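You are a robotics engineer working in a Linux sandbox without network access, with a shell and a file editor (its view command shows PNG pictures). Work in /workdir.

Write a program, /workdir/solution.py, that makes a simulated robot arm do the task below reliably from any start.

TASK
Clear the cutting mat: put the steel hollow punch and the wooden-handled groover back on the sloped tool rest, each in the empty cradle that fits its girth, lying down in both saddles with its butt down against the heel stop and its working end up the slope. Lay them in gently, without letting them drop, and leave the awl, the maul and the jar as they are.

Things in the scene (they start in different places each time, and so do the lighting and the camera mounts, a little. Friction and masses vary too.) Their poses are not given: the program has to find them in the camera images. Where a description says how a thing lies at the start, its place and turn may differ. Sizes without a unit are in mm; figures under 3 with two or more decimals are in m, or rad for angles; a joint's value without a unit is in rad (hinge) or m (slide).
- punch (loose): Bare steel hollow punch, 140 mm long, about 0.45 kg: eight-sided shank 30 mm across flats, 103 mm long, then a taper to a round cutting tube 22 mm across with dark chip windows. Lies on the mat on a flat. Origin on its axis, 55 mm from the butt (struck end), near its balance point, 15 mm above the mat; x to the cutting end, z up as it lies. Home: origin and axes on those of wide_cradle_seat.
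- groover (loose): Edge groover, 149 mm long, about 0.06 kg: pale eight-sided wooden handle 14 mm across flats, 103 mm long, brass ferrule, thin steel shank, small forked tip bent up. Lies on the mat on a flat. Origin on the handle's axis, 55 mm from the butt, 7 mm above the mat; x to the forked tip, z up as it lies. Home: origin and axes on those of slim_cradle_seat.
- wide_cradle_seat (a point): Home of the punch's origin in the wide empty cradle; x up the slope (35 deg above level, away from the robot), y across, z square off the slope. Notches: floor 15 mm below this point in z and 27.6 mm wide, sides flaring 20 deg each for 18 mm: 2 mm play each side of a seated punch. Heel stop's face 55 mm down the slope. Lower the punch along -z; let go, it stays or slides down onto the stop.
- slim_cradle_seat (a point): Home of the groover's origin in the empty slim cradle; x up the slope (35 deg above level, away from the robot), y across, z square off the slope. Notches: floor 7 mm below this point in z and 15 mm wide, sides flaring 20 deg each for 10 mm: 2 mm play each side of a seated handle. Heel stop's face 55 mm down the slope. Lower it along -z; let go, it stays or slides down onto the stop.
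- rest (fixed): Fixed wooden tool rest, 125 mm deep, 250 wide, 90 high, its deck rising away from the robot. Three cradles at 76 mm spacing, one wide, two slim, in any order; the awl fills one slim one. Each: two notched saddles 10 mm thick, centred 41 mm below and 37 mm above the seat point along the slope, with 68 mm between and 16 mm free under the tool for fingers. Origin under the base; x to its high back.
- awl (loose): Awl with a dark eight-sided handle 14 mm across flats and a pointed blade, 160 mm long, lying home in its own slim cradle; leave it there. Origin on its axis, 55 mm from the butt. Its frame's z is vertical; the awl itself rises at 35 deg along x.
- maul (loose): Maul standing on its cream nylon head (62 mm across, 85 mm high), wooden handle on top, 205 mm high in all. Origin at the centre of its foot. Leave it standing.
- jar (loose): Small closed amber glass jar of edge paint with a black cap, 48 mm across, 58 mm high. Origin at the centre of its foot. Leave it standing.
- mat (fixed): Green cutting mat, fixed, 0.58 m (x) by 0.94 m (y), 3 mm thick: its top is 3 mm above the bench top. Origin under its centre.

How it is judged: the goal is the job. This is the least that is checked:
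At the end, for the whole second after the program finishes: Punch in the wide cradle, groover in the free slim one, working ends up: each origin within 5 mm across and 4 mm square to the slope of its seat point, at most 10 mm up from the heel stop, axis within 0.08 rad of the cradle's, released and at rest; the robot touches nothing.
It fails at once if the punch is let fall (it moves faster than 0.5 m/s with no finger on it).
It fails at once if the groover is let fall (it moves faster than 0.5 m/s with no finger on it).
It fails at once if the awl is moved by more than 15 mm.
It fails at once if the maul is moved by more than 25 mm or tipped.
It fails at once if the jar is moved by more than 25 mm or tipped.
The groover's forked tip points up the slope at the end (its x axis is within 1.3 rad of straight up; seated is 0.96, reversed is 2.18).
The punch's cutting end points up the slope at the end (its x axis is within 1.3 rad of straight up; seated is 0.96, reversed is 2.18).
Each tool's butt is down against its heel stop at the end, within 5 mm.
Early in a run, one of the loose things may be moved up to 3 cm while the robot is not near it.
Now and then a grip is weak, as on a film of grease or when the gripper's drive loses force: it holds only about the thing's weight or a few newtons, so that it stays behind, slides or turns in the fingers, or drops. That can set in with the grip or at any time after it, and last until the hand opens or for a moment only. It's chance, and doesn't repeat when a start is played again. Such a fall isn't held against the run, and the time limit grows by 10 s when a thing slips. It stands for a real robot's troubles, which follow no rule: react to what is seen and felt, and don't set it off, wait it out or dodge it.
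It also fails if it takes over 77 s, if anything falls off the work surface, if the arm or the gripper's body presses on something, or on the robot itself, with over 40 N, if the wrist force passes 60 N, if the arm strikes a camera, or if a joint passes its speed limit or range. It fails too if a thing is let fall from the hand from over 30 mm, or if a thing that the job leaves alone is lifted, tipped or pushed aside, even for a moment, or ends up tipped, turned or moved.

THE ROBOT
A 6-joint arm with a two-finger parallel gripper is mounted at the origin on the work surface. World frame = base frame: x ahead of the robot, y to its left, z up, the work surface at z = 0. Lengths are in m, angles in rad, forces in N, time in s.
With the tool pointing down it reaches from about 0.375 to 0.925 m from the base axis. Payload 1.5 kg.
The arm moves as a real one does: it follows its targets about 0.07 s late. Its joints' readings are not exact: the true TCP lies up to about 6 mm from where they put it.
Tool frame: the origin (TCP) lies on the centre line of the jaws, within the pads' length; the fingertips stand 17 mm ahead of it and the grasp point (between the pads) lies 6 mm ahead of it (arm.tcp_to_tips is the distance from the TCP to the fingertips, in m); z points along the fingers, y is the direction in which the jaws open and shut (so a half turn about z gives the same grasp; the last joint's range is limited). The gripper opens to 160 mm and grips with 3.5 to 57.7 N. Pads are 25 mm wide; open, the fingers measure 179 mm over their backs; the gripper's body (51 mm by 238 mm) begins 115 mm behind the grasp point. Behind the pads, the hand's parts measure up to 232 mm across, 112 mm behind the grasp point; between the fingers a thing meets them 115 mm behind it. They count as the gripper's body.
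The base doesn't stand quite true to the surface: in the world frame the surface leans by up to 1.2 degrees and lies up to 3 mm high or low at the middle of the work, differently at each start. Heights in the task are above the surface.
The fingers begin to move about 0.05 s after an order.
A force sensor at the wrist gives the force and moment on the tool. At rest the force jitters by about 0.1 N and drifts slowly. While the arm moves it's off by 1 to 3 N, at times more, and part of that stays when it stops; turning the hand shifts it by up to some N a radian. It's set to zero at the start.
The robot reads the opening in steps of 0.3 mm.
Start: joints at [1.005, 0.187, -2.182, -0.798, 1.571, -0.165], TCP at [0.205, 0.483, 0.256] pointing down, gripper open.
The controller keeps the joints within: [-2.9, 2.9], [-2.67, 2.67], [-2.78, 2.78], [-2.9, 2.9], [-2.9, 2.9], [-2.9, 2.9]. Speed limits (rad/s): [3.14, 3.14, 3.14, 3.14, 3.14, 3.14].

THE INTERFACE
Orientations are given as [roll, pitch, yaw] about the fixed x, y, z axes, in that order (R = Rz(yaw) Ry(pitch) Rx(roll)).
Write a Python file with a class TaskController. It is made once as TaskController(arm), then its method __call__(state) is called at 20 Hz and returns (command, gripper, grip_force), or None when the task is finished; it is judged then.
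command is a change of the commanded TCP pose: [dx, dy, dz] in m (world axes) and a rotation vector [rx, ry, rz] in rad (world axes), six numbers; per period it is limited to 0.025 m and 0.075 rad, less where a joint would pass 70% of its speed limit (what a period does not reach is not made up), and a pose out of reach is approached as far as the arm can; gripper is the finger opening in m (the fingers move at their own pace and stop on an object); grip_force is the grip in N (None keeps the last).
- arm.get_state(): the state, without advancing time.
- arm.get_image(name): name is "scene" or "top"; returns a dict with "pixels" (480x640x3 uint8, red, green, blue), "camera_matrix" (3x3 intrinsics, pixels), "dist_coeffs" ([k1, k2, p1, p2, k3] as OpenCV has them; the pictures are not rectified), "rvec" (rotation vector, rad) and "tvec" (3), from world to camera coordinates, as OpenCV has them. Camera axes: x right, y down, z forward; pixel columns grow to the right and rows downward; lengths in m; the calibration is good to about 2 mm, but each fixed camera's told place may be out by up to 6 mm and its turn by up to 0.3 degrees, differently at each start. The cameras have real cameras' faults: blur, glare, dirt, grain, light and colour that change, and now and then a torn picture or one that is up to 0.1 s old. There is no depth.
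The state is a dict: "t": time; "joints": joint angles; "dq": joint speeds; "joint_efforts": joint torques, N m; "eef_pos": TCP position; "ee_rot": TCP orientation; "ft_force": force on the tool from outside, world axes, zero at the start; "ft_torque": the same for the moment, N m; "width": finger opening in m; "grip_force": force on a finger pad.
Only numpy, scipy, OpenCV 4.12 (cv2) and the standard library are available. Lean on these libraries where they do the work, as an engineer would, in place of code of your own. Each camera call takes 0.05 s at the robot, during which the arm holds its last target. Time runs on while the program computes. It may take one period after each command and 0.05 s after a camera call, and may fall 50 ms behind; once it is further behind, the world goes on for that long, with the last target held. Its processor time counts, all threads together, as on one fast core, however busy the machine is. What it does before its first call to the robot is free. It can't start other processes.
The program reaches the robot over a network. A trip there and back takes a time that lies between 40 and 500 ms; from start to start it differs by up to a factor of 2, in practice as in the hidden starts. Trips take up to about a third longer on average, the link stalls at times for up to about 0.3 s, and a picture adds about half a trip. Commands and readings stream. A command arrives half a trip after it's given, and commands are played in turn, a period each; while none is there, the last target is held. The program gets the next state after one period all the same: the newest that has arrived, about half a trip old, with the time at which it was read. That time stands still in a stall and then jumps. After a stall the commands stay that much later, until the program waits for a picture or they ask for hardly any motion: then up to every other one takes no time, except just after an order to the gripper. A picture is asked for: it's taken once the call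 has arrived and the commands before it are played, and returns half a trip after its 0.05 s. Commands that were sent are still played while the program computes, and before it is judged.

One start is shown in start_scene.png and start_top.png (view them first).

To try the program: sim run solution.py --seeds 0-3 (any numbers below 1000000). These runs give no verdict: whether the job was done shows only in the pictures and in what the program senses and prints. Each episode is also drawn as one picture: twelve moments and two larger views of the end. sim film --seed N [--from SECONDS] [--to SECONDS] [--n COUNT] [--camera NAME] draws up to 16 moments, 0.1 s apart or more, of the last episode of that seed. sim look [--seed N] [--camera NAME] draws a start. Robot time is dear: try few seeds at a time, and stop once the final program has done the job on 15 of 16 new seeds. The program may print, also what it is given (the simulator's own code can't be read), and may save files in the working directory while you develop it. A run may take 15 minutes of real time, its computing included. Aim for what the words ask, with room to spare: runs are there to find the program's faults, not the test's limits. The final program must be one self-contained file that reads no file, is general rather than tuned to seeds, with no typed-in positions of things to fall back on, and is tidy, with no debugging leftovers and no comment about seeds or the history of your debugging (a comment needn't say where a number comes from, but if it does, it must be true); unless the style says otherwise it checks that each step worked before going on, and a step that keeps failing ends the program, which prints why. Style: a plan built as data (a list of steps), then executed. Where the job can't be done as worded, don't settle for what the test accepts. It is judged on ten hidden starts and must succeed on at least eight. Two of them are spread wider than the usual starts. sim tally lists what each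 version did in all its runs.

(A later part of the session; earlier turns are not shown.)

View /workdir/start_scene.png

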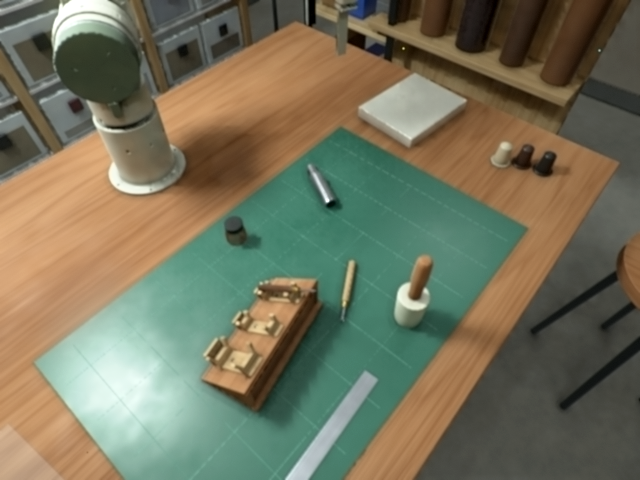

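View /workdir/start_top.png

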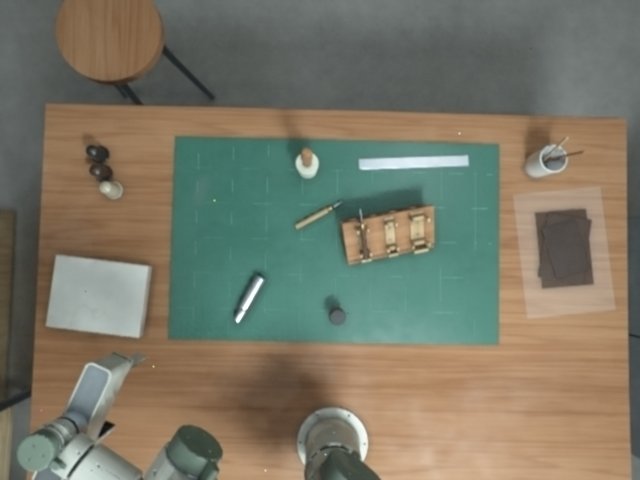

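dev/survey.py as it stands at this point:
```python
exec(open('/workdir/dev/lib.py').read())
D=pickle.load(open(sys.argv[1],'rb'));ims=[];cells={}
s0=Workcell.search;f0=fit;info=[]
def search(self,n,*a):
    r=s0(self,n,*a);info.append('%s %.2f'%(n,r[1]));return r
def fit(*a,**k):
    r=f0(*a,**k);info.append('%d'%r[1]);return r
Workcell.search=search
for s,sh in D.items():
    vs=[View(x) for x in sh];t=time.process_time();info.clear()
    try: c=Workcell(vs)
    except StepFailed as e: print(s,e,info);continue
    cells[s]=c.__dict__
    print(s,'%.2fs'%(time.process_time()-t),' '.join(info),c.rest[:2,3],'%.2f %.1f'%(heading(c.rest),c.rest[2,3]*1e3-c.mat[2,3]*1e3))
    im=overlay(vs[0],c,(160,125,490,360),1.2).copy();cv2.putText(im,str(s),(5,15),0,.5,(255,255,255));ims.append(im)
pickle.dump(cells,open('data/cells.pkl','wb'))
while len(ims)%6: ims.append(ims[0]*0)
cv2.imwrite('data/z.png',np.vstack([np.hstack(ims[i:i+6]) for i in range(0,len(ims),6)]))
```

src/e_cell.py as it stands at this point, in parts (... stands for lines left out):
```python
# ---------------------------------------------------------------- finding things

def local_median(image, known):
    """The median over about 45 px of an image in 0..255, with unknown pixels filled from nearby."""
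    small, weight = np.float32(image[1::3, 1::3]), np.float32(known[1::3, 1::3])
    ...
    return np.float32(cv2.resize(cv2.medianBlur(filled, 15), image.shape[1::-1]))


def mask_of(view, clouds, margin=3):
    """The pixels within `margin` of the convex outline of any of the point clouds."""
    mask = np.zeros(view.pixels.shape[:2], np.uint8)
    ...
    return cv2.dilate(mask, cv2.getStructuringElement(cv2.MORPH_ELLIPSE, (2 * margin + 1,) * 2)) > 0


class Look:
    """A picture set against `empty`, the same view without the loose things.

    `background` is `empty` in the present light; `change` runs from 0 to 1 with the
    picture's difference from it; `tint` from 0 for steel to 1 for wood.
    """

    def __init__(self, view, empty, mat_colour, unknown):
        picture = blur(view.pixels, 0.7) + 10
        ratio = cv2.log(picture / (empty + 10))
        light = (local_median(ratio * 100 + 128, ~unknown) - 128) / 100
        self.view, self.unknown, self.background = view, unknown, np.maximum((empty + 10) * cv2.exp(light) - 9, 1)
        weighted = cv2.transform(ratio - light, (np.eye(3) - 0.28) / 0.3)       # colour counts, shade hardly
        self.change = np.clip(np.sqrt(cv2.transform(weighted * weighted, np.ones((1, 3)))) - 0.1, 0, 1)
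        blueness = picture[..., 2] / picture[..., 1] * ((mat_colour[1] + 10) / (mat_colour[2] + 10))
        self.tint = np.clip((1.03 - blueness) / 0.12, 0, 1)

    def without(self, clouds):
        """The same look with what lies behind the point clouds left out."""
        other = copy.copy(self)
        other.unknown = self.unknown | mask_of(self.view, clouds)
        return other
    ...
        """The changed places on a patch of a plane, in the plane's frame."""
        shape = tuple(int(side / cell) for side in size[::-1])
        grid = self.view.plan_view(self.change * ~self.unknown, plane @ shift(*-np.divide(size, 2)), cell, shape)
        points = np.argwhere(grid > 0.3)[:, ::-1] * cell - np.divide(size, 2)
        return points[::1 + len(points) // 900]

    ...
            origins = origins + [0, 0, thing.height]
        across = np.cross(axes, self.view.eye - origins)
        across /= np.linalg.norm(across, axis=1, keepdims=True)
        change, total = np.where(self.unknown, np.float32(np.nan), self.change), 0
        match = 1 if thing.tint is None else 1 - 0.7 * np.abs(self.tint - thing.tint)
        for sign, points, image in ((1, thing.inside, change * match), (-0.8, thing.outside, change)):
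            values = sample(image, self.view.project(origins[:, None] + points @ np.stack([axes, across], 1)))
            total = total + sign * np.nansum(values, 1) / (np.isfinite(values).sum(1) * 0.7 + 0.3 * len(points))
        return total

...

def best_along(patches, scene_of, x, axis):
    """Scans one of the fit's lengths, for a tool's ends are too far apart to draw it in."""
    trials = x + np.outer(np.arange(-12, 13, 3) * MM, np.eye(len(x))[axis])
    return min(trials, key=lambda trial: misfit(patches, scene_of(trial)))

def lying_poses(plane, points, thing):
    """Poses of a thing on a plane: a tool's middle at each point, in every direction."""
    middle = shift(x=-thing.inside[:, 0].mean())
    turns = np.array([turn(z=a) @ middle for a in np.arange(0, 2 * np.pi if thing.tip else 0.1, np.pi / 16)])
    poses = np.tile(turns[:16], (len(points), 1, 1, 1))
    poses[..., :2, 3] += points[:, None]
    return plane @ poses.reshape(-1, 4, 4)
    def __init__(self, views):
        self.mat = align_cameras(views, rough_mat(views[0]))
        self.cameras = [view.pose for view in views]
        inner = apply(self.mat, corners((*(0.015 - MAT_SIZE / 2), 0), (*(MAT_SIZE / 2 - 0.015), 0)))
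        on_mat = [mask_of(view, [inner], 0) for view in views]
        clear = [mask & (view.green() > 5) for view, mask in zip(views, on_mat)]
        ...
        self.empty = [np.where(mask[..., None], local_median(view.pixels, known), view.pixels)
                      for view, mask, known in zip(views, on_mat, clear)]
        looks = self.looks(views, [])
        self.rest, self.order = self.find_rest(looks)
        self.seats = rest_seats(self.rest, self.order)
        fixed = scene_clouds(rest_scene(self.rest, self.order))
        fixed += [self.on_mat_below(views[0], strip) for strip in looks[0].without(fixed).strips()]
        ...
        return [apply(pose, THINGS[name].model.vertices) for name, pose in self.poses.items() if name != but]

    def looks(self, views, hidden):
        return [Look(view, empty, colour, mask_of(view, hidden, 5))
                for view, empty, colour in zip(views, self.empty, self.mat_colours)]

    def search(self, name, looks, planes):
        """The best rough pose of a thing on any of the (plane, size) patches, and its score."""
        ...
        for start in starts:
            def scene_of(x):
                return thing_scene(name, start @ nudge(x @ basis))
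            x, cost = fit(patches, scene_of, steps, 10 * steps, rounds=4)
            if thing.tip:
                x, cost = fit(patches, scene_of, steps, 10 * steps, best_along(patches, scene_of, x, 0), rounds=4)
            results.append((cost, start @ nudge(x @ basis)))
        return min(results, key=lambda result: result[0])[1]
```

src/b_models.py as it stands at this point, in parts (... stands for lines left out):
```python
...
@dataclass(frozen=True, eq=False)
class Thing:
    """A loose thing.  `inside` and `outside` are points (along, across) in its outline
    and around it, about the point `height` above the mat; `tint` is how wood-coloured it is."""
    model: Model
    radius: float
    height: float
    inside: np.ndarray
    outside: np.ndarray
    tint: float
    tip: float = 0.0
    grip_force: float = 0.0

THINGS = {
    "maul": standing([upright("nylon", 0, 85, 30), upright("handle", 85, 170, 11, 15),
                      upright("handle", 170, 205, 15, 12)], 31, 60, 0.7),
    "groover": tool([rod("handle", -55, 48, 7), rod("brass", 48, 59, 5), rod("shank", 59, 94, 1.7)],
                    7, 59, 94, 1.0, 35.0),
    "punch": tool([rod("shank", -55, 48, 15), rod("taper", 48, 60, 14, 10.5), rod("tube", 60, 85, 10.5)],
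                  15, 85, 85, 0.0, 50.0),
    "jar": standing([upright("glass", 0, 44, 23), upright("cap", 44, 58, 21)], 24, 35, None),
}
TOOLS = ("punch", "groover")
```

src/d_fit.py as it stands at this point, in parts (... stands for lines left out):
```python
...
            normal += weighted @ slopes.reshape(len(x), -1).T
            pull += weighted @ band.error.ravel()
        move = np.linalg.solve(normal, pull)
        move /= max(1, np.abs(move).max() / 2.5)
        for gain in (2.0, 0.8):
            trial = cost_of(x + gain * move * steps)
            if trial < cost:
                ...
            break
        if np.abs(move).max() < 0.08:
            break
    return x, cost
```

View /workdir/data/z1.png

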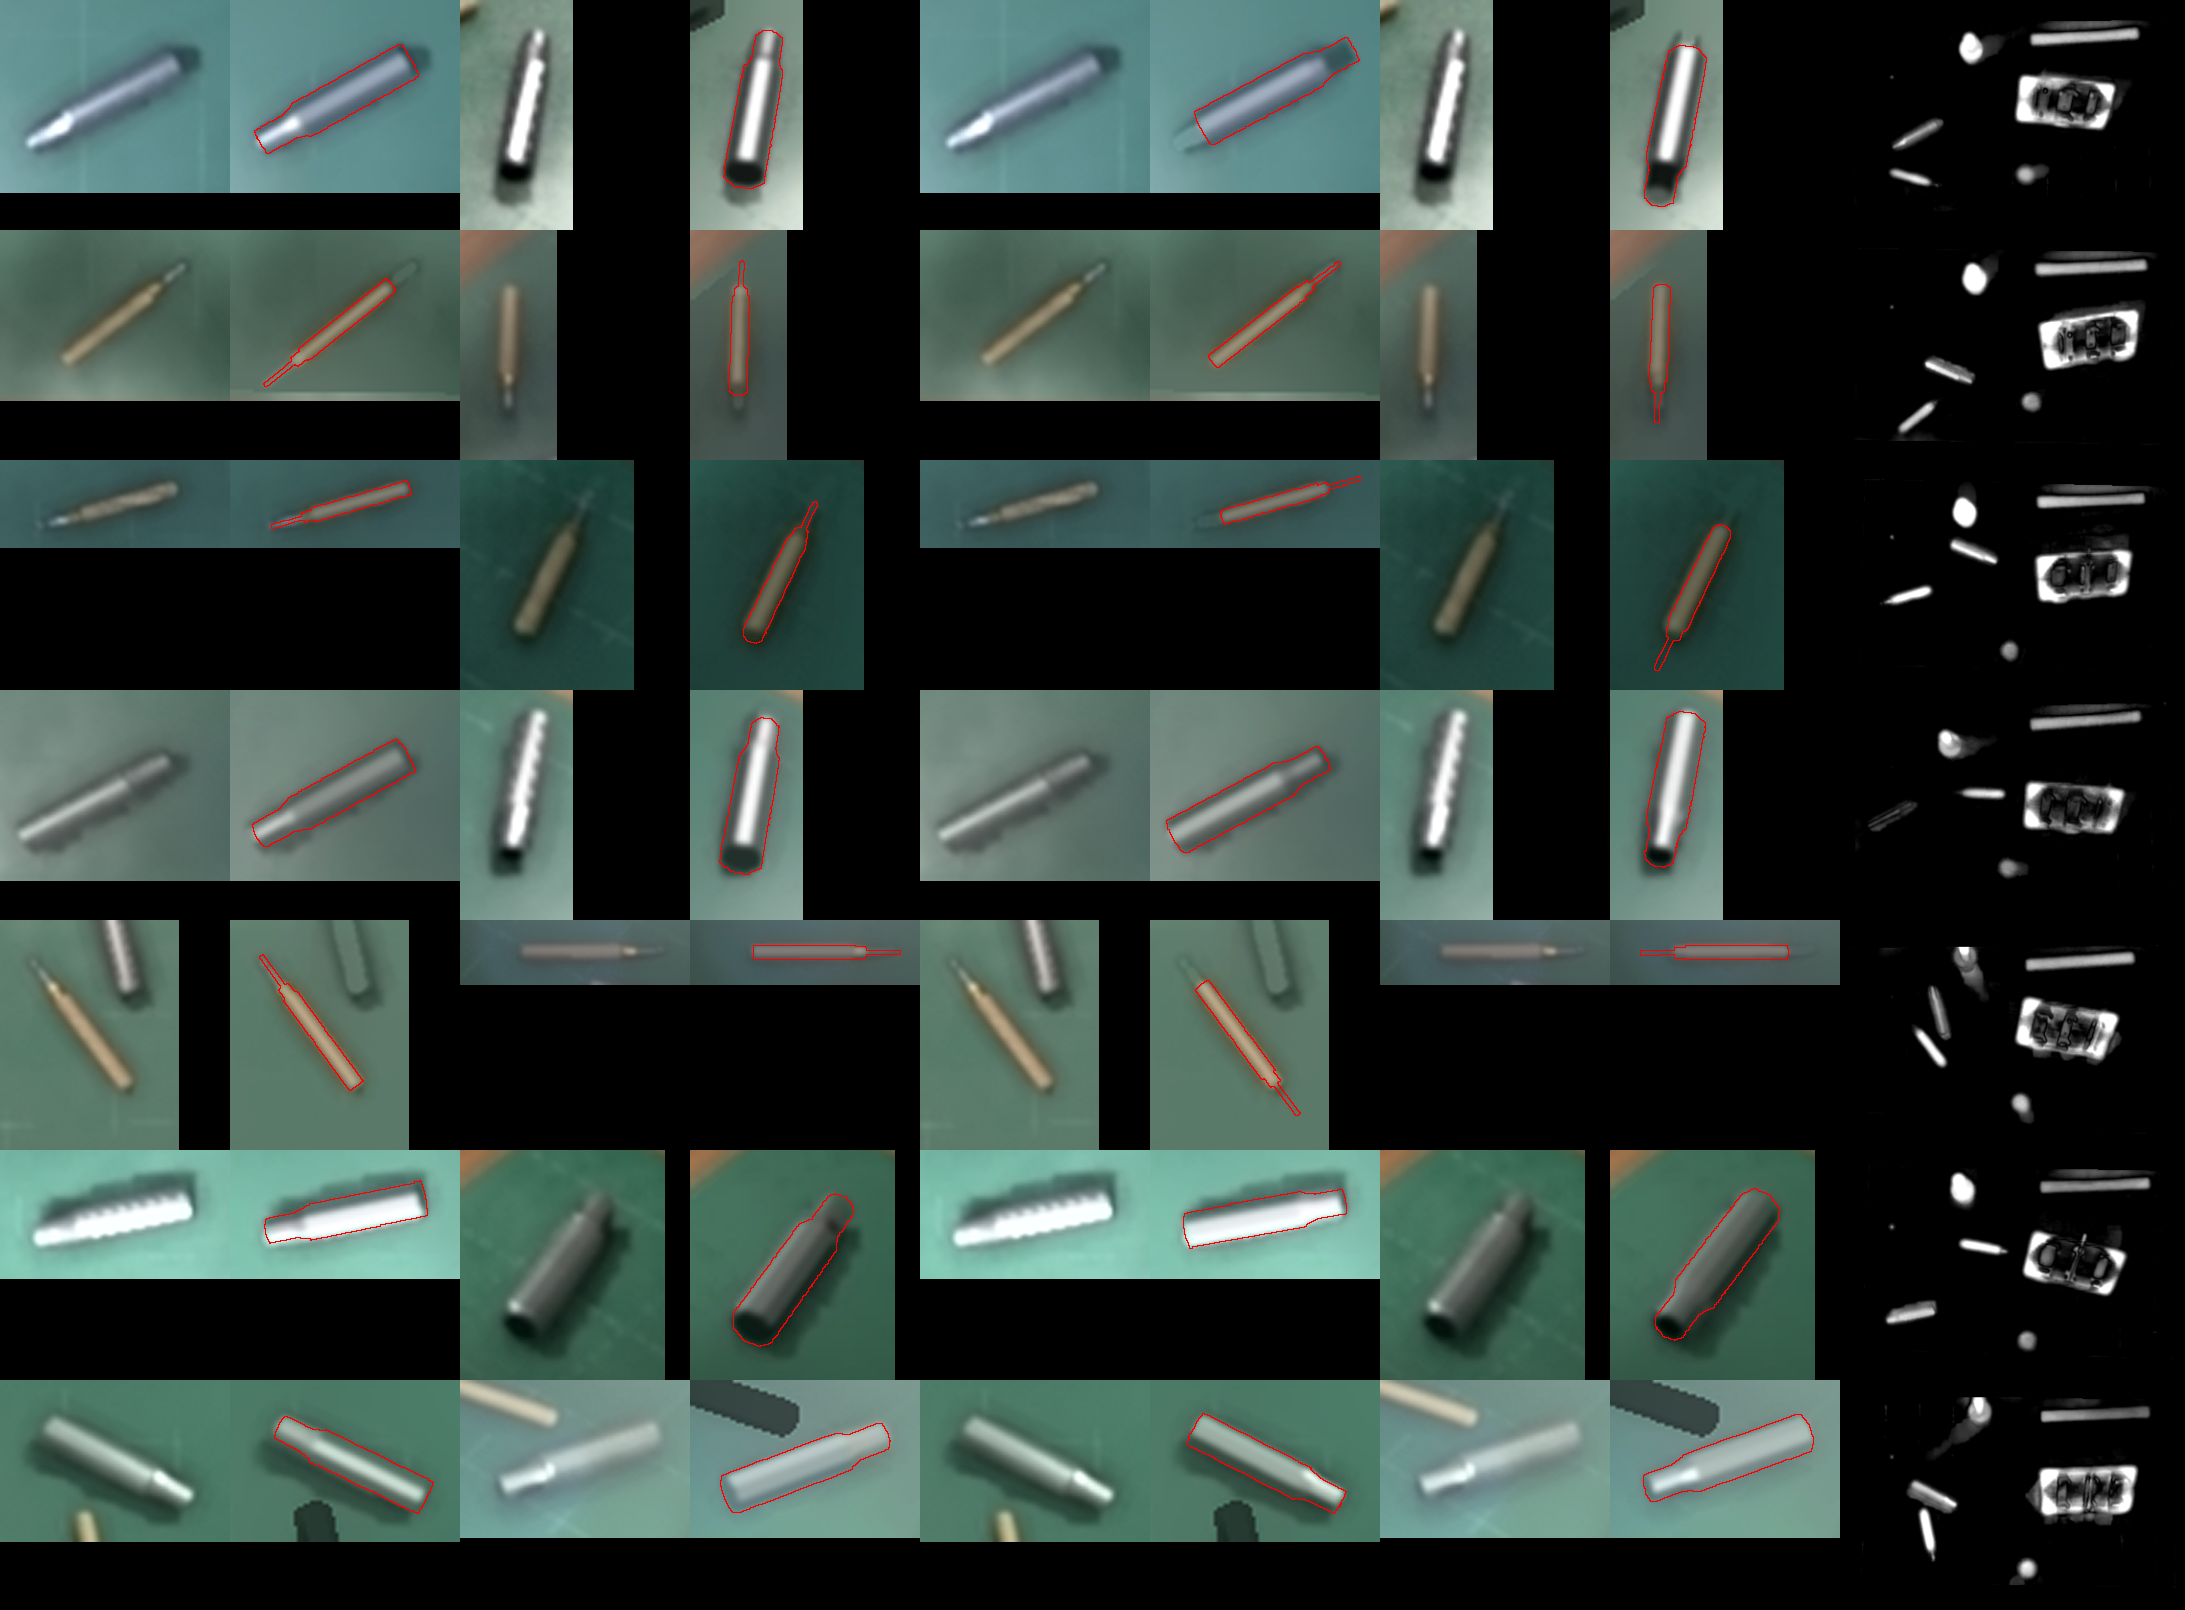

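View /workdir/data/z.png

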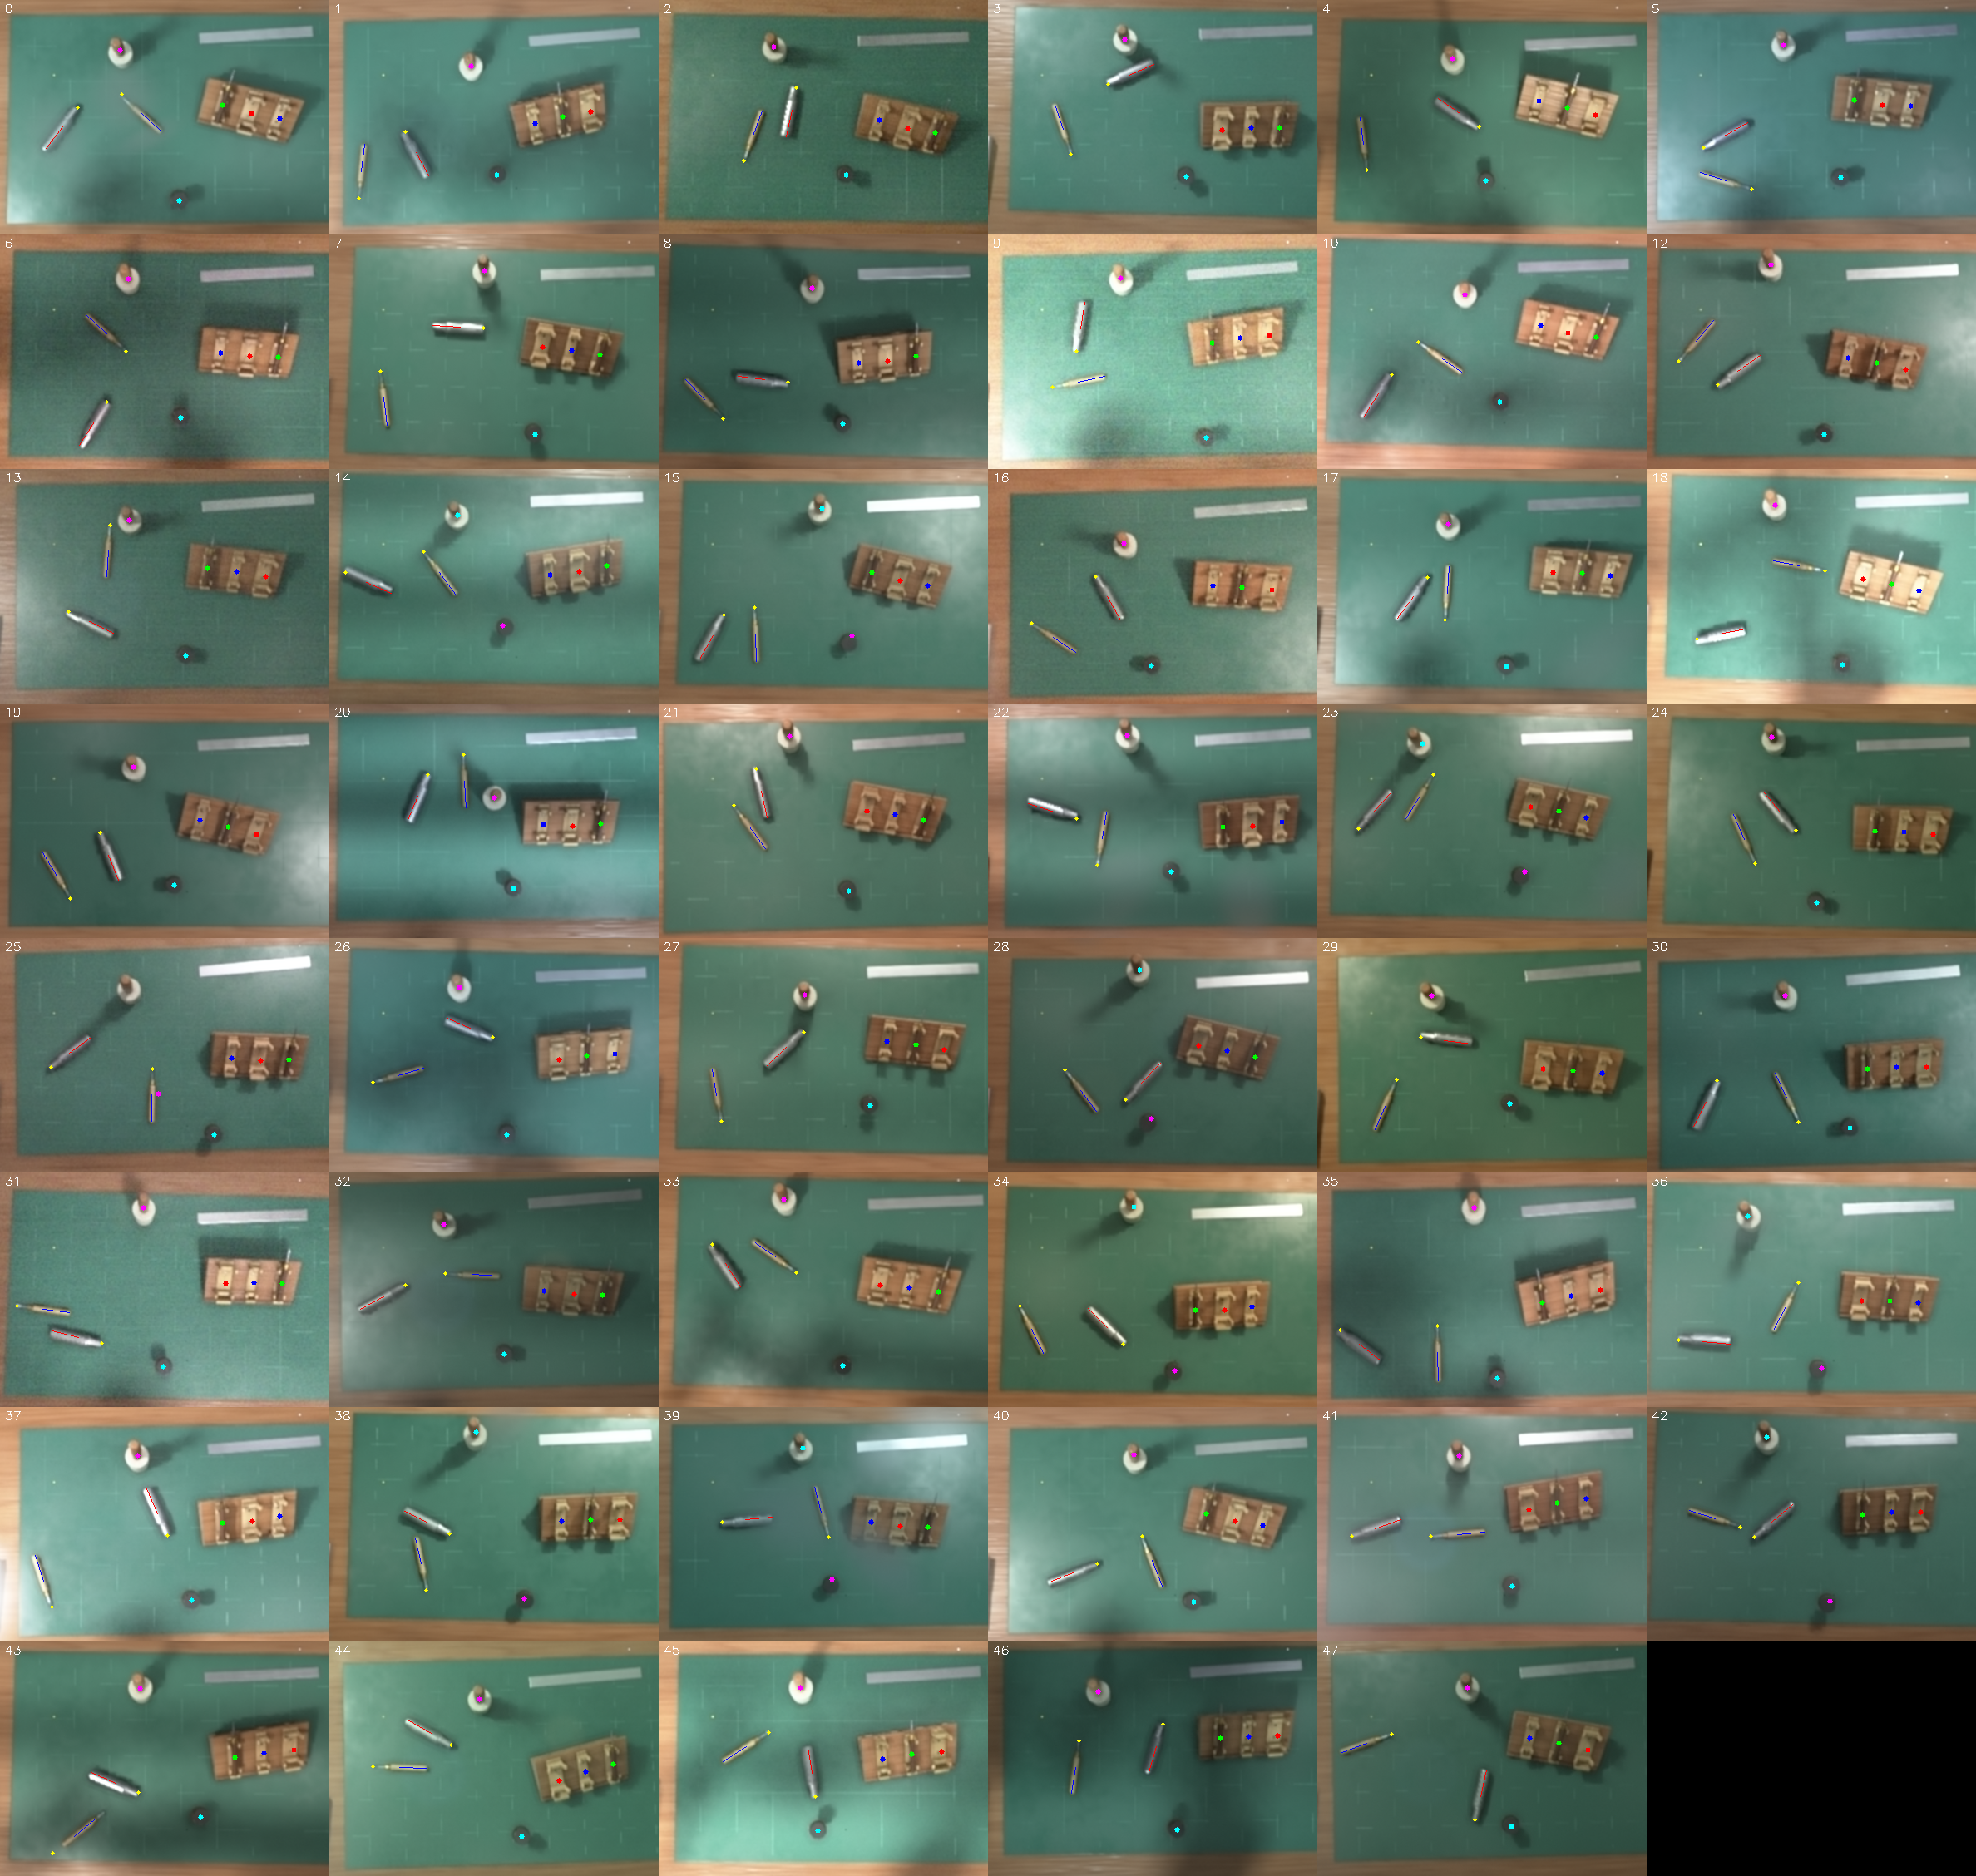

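```bash
cd /workdir; python3 - <<'E'
s=open('src/e_cell.py').read()
a=s.index("def local_median");b=s.index("def mask_of")
s=s[:a]+'''def smooth_field(logs, known):
    """A smooth version of a log image that passes over unknown pixels and small things."""
    small = cv2.resize(logs, None, fx=1 / 3, fy=1 / 3, interpolation=cv2.INTER_AREA)
    weight = cv2.resize(np.float32(known), small.shape[1::-1], interpolation=cv2.INTER_NEAREST)[..., None]

    def spread(weight, sigma, fallback, share):
        return (blur(small * weight, sigma) + share * fallback) / (blur(weight, sigma) + share)

    typical = np.median(small[weight[..., 0] > 0][::10], axis=0)
    filled = weight * small + (1 - weight) * spread(weight, 6, typical, 1e-3)
    median = (cv2.medianBlur(np.uint8(np.clip((filled - typical) * 80 + 128.5, 0, 255)), 15) - np.float32(128)) / 80
    odd = np.abs(small - typical - median).max(axis=2) > 0.14
    weight[cv2.dilate(np.uint8(odd), np.ones((3, 3))) > 0] = 0
    return cv2.resize(spread(weight, 2, median + typical, 0.03), logs.shape[1::-1])


'''+s[b:]
a=s.index("class Look");b=s.index("    def without")
s=s[:a]+'''class Look:
    """A picture set against its background, the same view without the loose things.

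    `change` runs from 0 to 1 with the picture's difference from the background, and
    `kinds` holds the part of that change which looks like each kind of surface.
    """

    def __init__(self, view, background, mat_colour, unknown):
        self.view, self.background, self.unknown = view, np.maximum(background, 1), unknown
        picture = blur(view.pixels, 0.7) + 10
        ratio = cv2.log(picture / (background + 10))
        weighted = cv2.transform(ratio, (np.eye(3) - 0.28) / 0.3)       # colour counts, shade hardly
        self.change = np.clip(np.sqrt(cv2.transform(weighted * weighted, np.ones((1, 3)))) - 0.1, 0, 1)
        blueness = picture[..., 2] / picture[..., 1] * ((mat_colour[1] + 10) / (mat_colour[2] + 10))
        wood = np.clip((1.03 - blueness) / 0.12, 0, 1)
        pale = np.clip(ratio[..., 1] * 5 + 0.7, 0, 1)
        self.kinds = {"wood": self.change * (0.3 + 0.7 * wood), "steel": self.change * (1 - 0.7 * wood),
                      "pale": self.change * pale, "dark": self.change * (1 - pale)}

'''+s[b:]
a=s.index("        change, total = np.where");b=s.index("            total = total")
s=s[:a]+'''        total = 0
        for sign, points, image in ((1, thing.inside, self.kinds[thing.kind]), (-0.8, thing.outside, self.change)):
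            uv = self.view.project(origins[:, None] + points @ np.stack([axes, across], 1))
            values = sample(np.where(self.unknown, np.float32(np.nan), image), uv)
'''+s[b:]
s=s.replace("grid > 0.3","grid > 0.2")
a=s.index("        inner = apply");b=s.index("        self.rest, self.order")
s=s[:a]+'''        inner = apply(self.mat, corners((*(0.018 - MAT_SIZE / 2), 0), (*(MAT_SIZE / 2 - 0.018), 0)))
        self.empty, self.mat_colours, looks = [], [], []
        for view in views:
            on_mat = mask_of(view, [inner], 0)
            clear = on_mat & (cv2.erode(view.green(), np.ones((7, 7))) > 3)
            bare = cv2.exp(smooth_field(cv2.log(blur(view.pixels, 0.7) + 10), clear)) - 10
            self.empty.append(np.where(on_mat[..., None], bare, view.pixels))
            self.mat_colours.append(np.median(view.pixels[clear][::20], axis=0))
            looks.append(Look(view, bare, self.mat_colours[-1], ~on_mat))
'''+s[b:]
s=s.replace('''        return [Look(view, empty, colour, mask_of(view, hidden, 5))
                for view, empty, colour in zip(views, self.empty, self.mat_colours)]
''','''        """New pictures against the empty bench, brought to their light."""
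        looks = []
        for view, empty, colour in zip(views, self.empty, self.mat_colours):
            unknown = mask_of(view, hidden, 5)
            light = smooth_field(cv2.log((view.pixels + 10) / (empty + 10)), ~unknown)
            looks.append(Look(view, (empty + 10) * cv2.exp(light) - 10, colour, unknown))
        return looks
''')
s=s.replace('''            x, cost = fit(patches, scene_of, steps, 10 * steps, rounds=4)
            if thing.tip:
                x, cost = fit(patches, scene_of, steps, 10 * steps, best_along(patches, scene_of, x, 0), rounds=4)
''','''            x, cost = fit(patches, scene_of, steps, 10 * steps, rounds=4)
            if thing.tip:
                x, cost = fit(patches, scene_of, steps, 10 * steps, best_along(patches, scene_of, x, 0))
''').replace("np.arange(-12, 13, 3)","np.arange(-15, 16, 3)").replace("np.pi / 16)])","np.pi / 24)])").replace("turns[:16]","turns[:24]")
s=s.replace("turns = np.array([turn(z=a) @ middle for a in np.arange(0, 2 * np.pi if thing.tip else 0.1, np.pi / 24)])","turns = np.array([turn(z=a * np.pi / 24) @ middle for a in range(24 if thing.tip else 1)])").replace("turns[:24]","turns")
open('src/e_cell.py','w').write(s)
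s=open('src/b_models.py').read()
s=s.replace("; `tint` is how wood-coloured it is.","; `kind` is how it looks.").replace("tint: float","kind: str").replace("tint","kind").replace("31, 60, 0.7)",'31, 60, "pale")').replace("24, 35, None)",'24, 35, "dark")').replace("85, 85, 0.0,",'85, 85, "steel",').replace("94, 1.0,",'94, "wood",')
open('src/b_models.py','w').write(s)
s=open('src/d_fit.py').read()
a=s.index("        for gain in");b=s.index("    return x, cost")
s=s[:a]+'''        origin, before = x, cost
        for gain in (1, 2, 4):
            trial = cost_of(origin + gain * move * steps)
            if trial >= cost:
                break
            x, cost = origin + gain * move * steps, trial
        if before - cost < 5:
            break
        cost_of(x)              # the next slopes start from the colours at x
'''+s[b:]
s=s.replace("max() / 2.5)","max() / 2)")
open('src/d_fit.py','w').write(s)
E
export OPENBLAS_NUM_THREADS=1; python3 dev/survey.py data/set.pkl
```

View /workdir/data/z.png

```text
0 1.29s 85047 maul 0.44 12864 groover 0.55 3464 3464 3757 3751 punch 0.38 4765 4669 3754 3682 jar 0.62 1974 [ 0.58 -0.19] -0.24 -0.5
1 0.99s 74398 maul 0.60 11524 groover 0.67 1749 1749 2177 2177 punch 0.40 5264 5264 6415 6415 jar 0.57 1440 [ 0.57 -0.13] 0.22 -2.2
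2 1.04s 81726 maul 0.44 14276 groover 0.80 13100 13100 14333 14333 punch 0.70 12952 12952 10565 10565 jar 0.76 2605 [ 0.55 -0.19] -0.20 -2.6
3 0.98s 62015 maul 0.44 17282 groover 0.80 4285 4285 2740 2740 punch 0.60 15425 15425 12057 11714 jar 0.70 1676 [ 0.53 -0.19] 0.04 -2.8
4 1.12s 89855 maul 0.77 17921 groover 0.81 4094 4094 2655 2655 punch 0.70 9409 9409 6487 6487 jar 0.53 2087 [ 0.61 -0.17] -0.21 -1.8
5 1.20s 92663 maul 0.41 13227 groover 0.65 7948 7948 7608 7608 punch 0.44 6484 5070 6847 6493 jar 0.69 3044 [ 0.6  -0.15] -0.11 -0.5
6 1.06s 66447 maul 0.80 22798 groover 0.83 6278 6181 4714 4714 punch 0.68 10710 10710 9199 9164 jar 0.62 2146 [ 0.58 -0.18] -0.06 -1.4
7 1.04s 69432 maul 0.48 19573 groover 0.76 1856 1856 2715 2715 punch 0.69 13359 13359 12529 12238 jar 0.75 1949 [ 0.58 -0.14] -0.13 -4.5
8 1.34s 67489 maul 0.73 16635 groover 0.81 3537 3537 2233 2233 punch 0.72 8220 8220 6228 6228 jar 0.69 2262 [ 0.56 -0.13] 0.14 -1.2
9 0.97s 97170 maul 0.46 34458 groover 0.54 14548 14548 14799 14799 punch 0.52 34338 34200 36147 36131 jar 0.70 1936 [ 0.61 -0.19] 0.14 -1.4
10 0.98s 105553 maul 0.65 12152 groover 0.83 3759 3759 4683 4683 punch 0.43 6462 6311 4888 4888 jar 0.63 2050 [ 0.61 -0.19] -0.18 -0.4
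11 1.09s 55398 maul 0.52 16689 groover 0.55 3578 3578 5088 5088 punch 0.55 4366 4366 5948 5948 jar 0.53 2016 [ 0.54 -0.17] -0.23 -1.9
12 1.02s 64039 maul 0.76 16042 groover 0.77 1984 1978 2798 2798 punch 0.56 3368 3368 5037 5037 jar 0.72 1489 [ 0.55 -0.13] -0.16 -3.1
13 1.22s 75233 maul 0.34 20464 groover 0.72 2115 2115 2572 2572 punch 0.54 9488 9459 11544 11069 jar 0.66 2237 [ 0.61 -0.14] -0.12 -0.9
14 1.40s 95721 maul 0.67 18440 groover 0.71 3795 3795 4529 4529 punch 0.70 7382 7342 7190 7190 jar 0.68 2620 [ 0.6  -0.18] 0.18 -2.9
15 1.13s 53835 maul 0.66 13041 groover 0.72 4183 4183 5212 5212 punch 0.55 4004 4004 2501 2501 jar 0.72 1543 [ 0.59 -0.14] -0.23 -4.0
16 1.02s 54315 maul 0.75 18908 groover 0.84 1972 1972 3146 3146 punch 0.58 5762 5762 7790 7790 jar 0.54 1457 [ 0.58 -0.18] -0.07 -1.2
17 0.96s 80488 maul 0.43 11846 groover 0.64 16169 16169 16043 16043 punch 0.42 12821 12761 11016 10885 jar 0.68 1687 [ 0.6 -0.2] -0.07 -1.8
18 1.04s 51473 maul 0.81 14331 groover 0.90 4821 4821 3863 3864 punch 0.65 4976 4976 6670 6670 jar 0.46 659 [ 0.56 -0.15] -0.21 -0.9
19 0.90s 61546 maul 0.78 15150 groover 0.82 3540 3540 2308 2297 punch 0.77 6768 6768 10445 10445 jar 0.68 2279 [ 0.56 -0.14] -0.22 -3.4
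20 1.01s 62210 maul 0.69 20429 groover 0.85 6368 6368 7938 7577 punch 0.78 10191 10191 7932 7932 jar 0.65 2400 [ 0.55 -0.17] 0.01 -2.1
21 1.25s 74355 maul 0.36 15469 groover 0.49 5547 5547 5965 5965 punch 0.40 6188 6188 7340 7340 jar 0.61 1128 [ 0.59 -0.16] -0.20 -3.5
22 1.15s 70768 maul 0.49 17140 groover 0.83 5230 5230 6765 6765 punch 0.68 15252 15252 8275 8265 jar 0.66 2090 [ 0.56 -0.19] 0.08 -1.3
23 1.28s 51388 maul 0.63 18478 groover 0.90 6279 6248 5377 5377 punch 0.64 3709 3709 5104 5104 jar 0.74 2566 [ 0.59 -0.16] -0.19 -3.6
24 1.02s 86461 maul 0.35 18709 groover 0.80 7093 6913 5319 5319 punch 0.68 12448 12448 8020 8020 jar 0.69 1903 [ 0.56 -0.18] 0.00 -1.5
25 1.15s 64190 maul 0.71 13651 groover 0.82 2135 2135 3189 3189 punch 0.44 2341 2340 2987 2987 jar 0.70 762 [ 0.54 -0.21] -0.06 -1.2
26 1.19s 59721 maul 0.74 21376 groover 0.78 3069 3019 3826 3826 punch 0.71 11516 11516 7447 7447 jar 0.57 1747 [ 0.57 -0.19] 0.11 -2.5
27 1.09s 63855 maul 0.65 14863 groover 0.79 3778 3778 2388 2388 punch 0.57 8287 6804 5665 5665 jar 0.76 1504 [ 0.59 -0.18] -0.09 -2.3
28 1.29s 75162 maul 0.57 17485 groover 0.79 3435 3435 5805 5805 punch 0.73 4734 4734 5717 5717 jar 0.74 1505 [ 0.6  -0.14] -0.23 -2.7
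29 1.24s 60081 maul 0.39 11227 groover 0.39 2381 2381 1915 1915 punch 0.52 6488 6488 8330 8330 jar 0.59 1031 [ 0.53 -0.17] -0.12 -0.0
30 1.11s 88668 maul 0.76 17668 groover 0.82 5177 5177 3147 3147 punch 0.77 8057 7986 5309 5309 jar 0.70 1786 [ 0.55 -0.18] 0.04 -3.3
31 1.21s 71426 maul 0.69 17223 groover 0.85 8523 8523 9699 9699 punch 0.73 8941 8941 6171 6171 jar 0.62 2151 [ 0.61 -0.2 ] -0.01 -1.7
32 1.07s 65959 maul 0.28 13046 groover 0.75 2244 2244 2665 2665 punch 0.34 5457 5457 4361 3792 jar 0.65 1858 [ 0.54 -0.16] -0.09 -2.6
33 1.07s 61024 maul 0.56 16508 groover 0.87 4962 4962 4200 4200 punch 0.71 6606 6606 10008 10007 jar 0.65 2595 [ 0.57 -0.17] -0.13 -1.6
34 1.02s 74342 maul 0.78 17024 groover 0.71 3419 3419 5461 5461 punch 0.82 12214 12214 11154 11154 jar 0.78 2045 [ 0.53 -0.14] 0.08 -1.1
35 0.91s 53730 maul 0.78 18202 groover 0.76 3026 3026 3936 3936 punch 0.52 3992 3992 5438 5352 jar 0.61 999 [ 0.56 -0.17] 0.22 -2.4
36 1.32s 52457 maul 0.53 16704 groover 0.80 3149 2961 1904 1904 punch 0.56 5329 5329 6967 6930 jar 0.77 1215 [ 0.54 -0.18] -0.04 -2.7
37 1.13s 101423 maul 0.34 30768 groover 0.59 3716 3716 2933 2933 punch 0.55 16009 15858 11535 11535 jar 0.71 2288 [ 0.59 -0.16] 0.10 -1.4
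38 1.14s 98713 maul 0.50 13364 groover 0.52 12653 12537 11159 11159 punch 0.44 5877 5859 4495 4495 jar 0.74 984 [ 0.57 -0.19] 0.07 -0.1
39 1.03s 52992 maul 0.67 14818 groover 0.61 5038 5038 3300 3300 punch 0.62 5363 5363 6361 6361 jar 0.71 1921 [ 0.57 -0.17] -0.10 -3.9
40 1.05s 65906 maul 0.40 12783 groover 0.86 3116 3116 3767 3767 punch 0.39 5653 5653 4362 4362 jar 0.63 2422 [ 0.59 -0.16] -0.22 -1.7
41 1.20s 66984 maul 0.50 16897 groover 0.77 2483 2483 3985 3985 punch 0.59 3752 3752 4698 4698 jar 0.67 2062 [ 0.61 -0.15] 0.16 -3.6
42 1.06s 70973 maul 0.62 17022 groover 0.83 4019 3993 2757 2757 punch 0.71 4539 4539 4850 4850 jar 0.75 1304 [ 0.59 -0.18] 0.10 -2.4
43 1.17s 83019 maul 0.65 11965 groover 0.57 7014 7014 7109 7109 punch 0.54 12576 12553 10114 10114 jar 0.58 1790 [ 0.59 -0.21] 0.17 -1.2
44 1.10s 63050 maul 0.51 24679 groover 0.46 3670 3670 4166 4166 punch 0.44 7744 7645 4507 4359 jar 0.56 1252 [ 0.54 -0.19] 0.24 -2.0
45 1.08s 76401 maul 0.68 22664 groover 0.88 4526 4526 3288 3288 punch 0.55 10394 9951 6865 6865 jar 0.54 4167 [ 0.58 -0.17] 0.16 -3.1
46 1.24s 117910 maul 0.84 17190 groover 0.88 5350 5350 4192 4192 punch 0.65 10218 10218 8256 8256 jar 0.58 10020 [ 0.61 -0.2 ] 0.06 -2.4
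47 1.08s 84603 maul 0.55 18821 groover 0.78 3207 3139 1928 1928 punch 0.63 7079 7079 8579 8579 jar 0.68 2846 [ 0.59 -0.15] -0.20 -0.1
```

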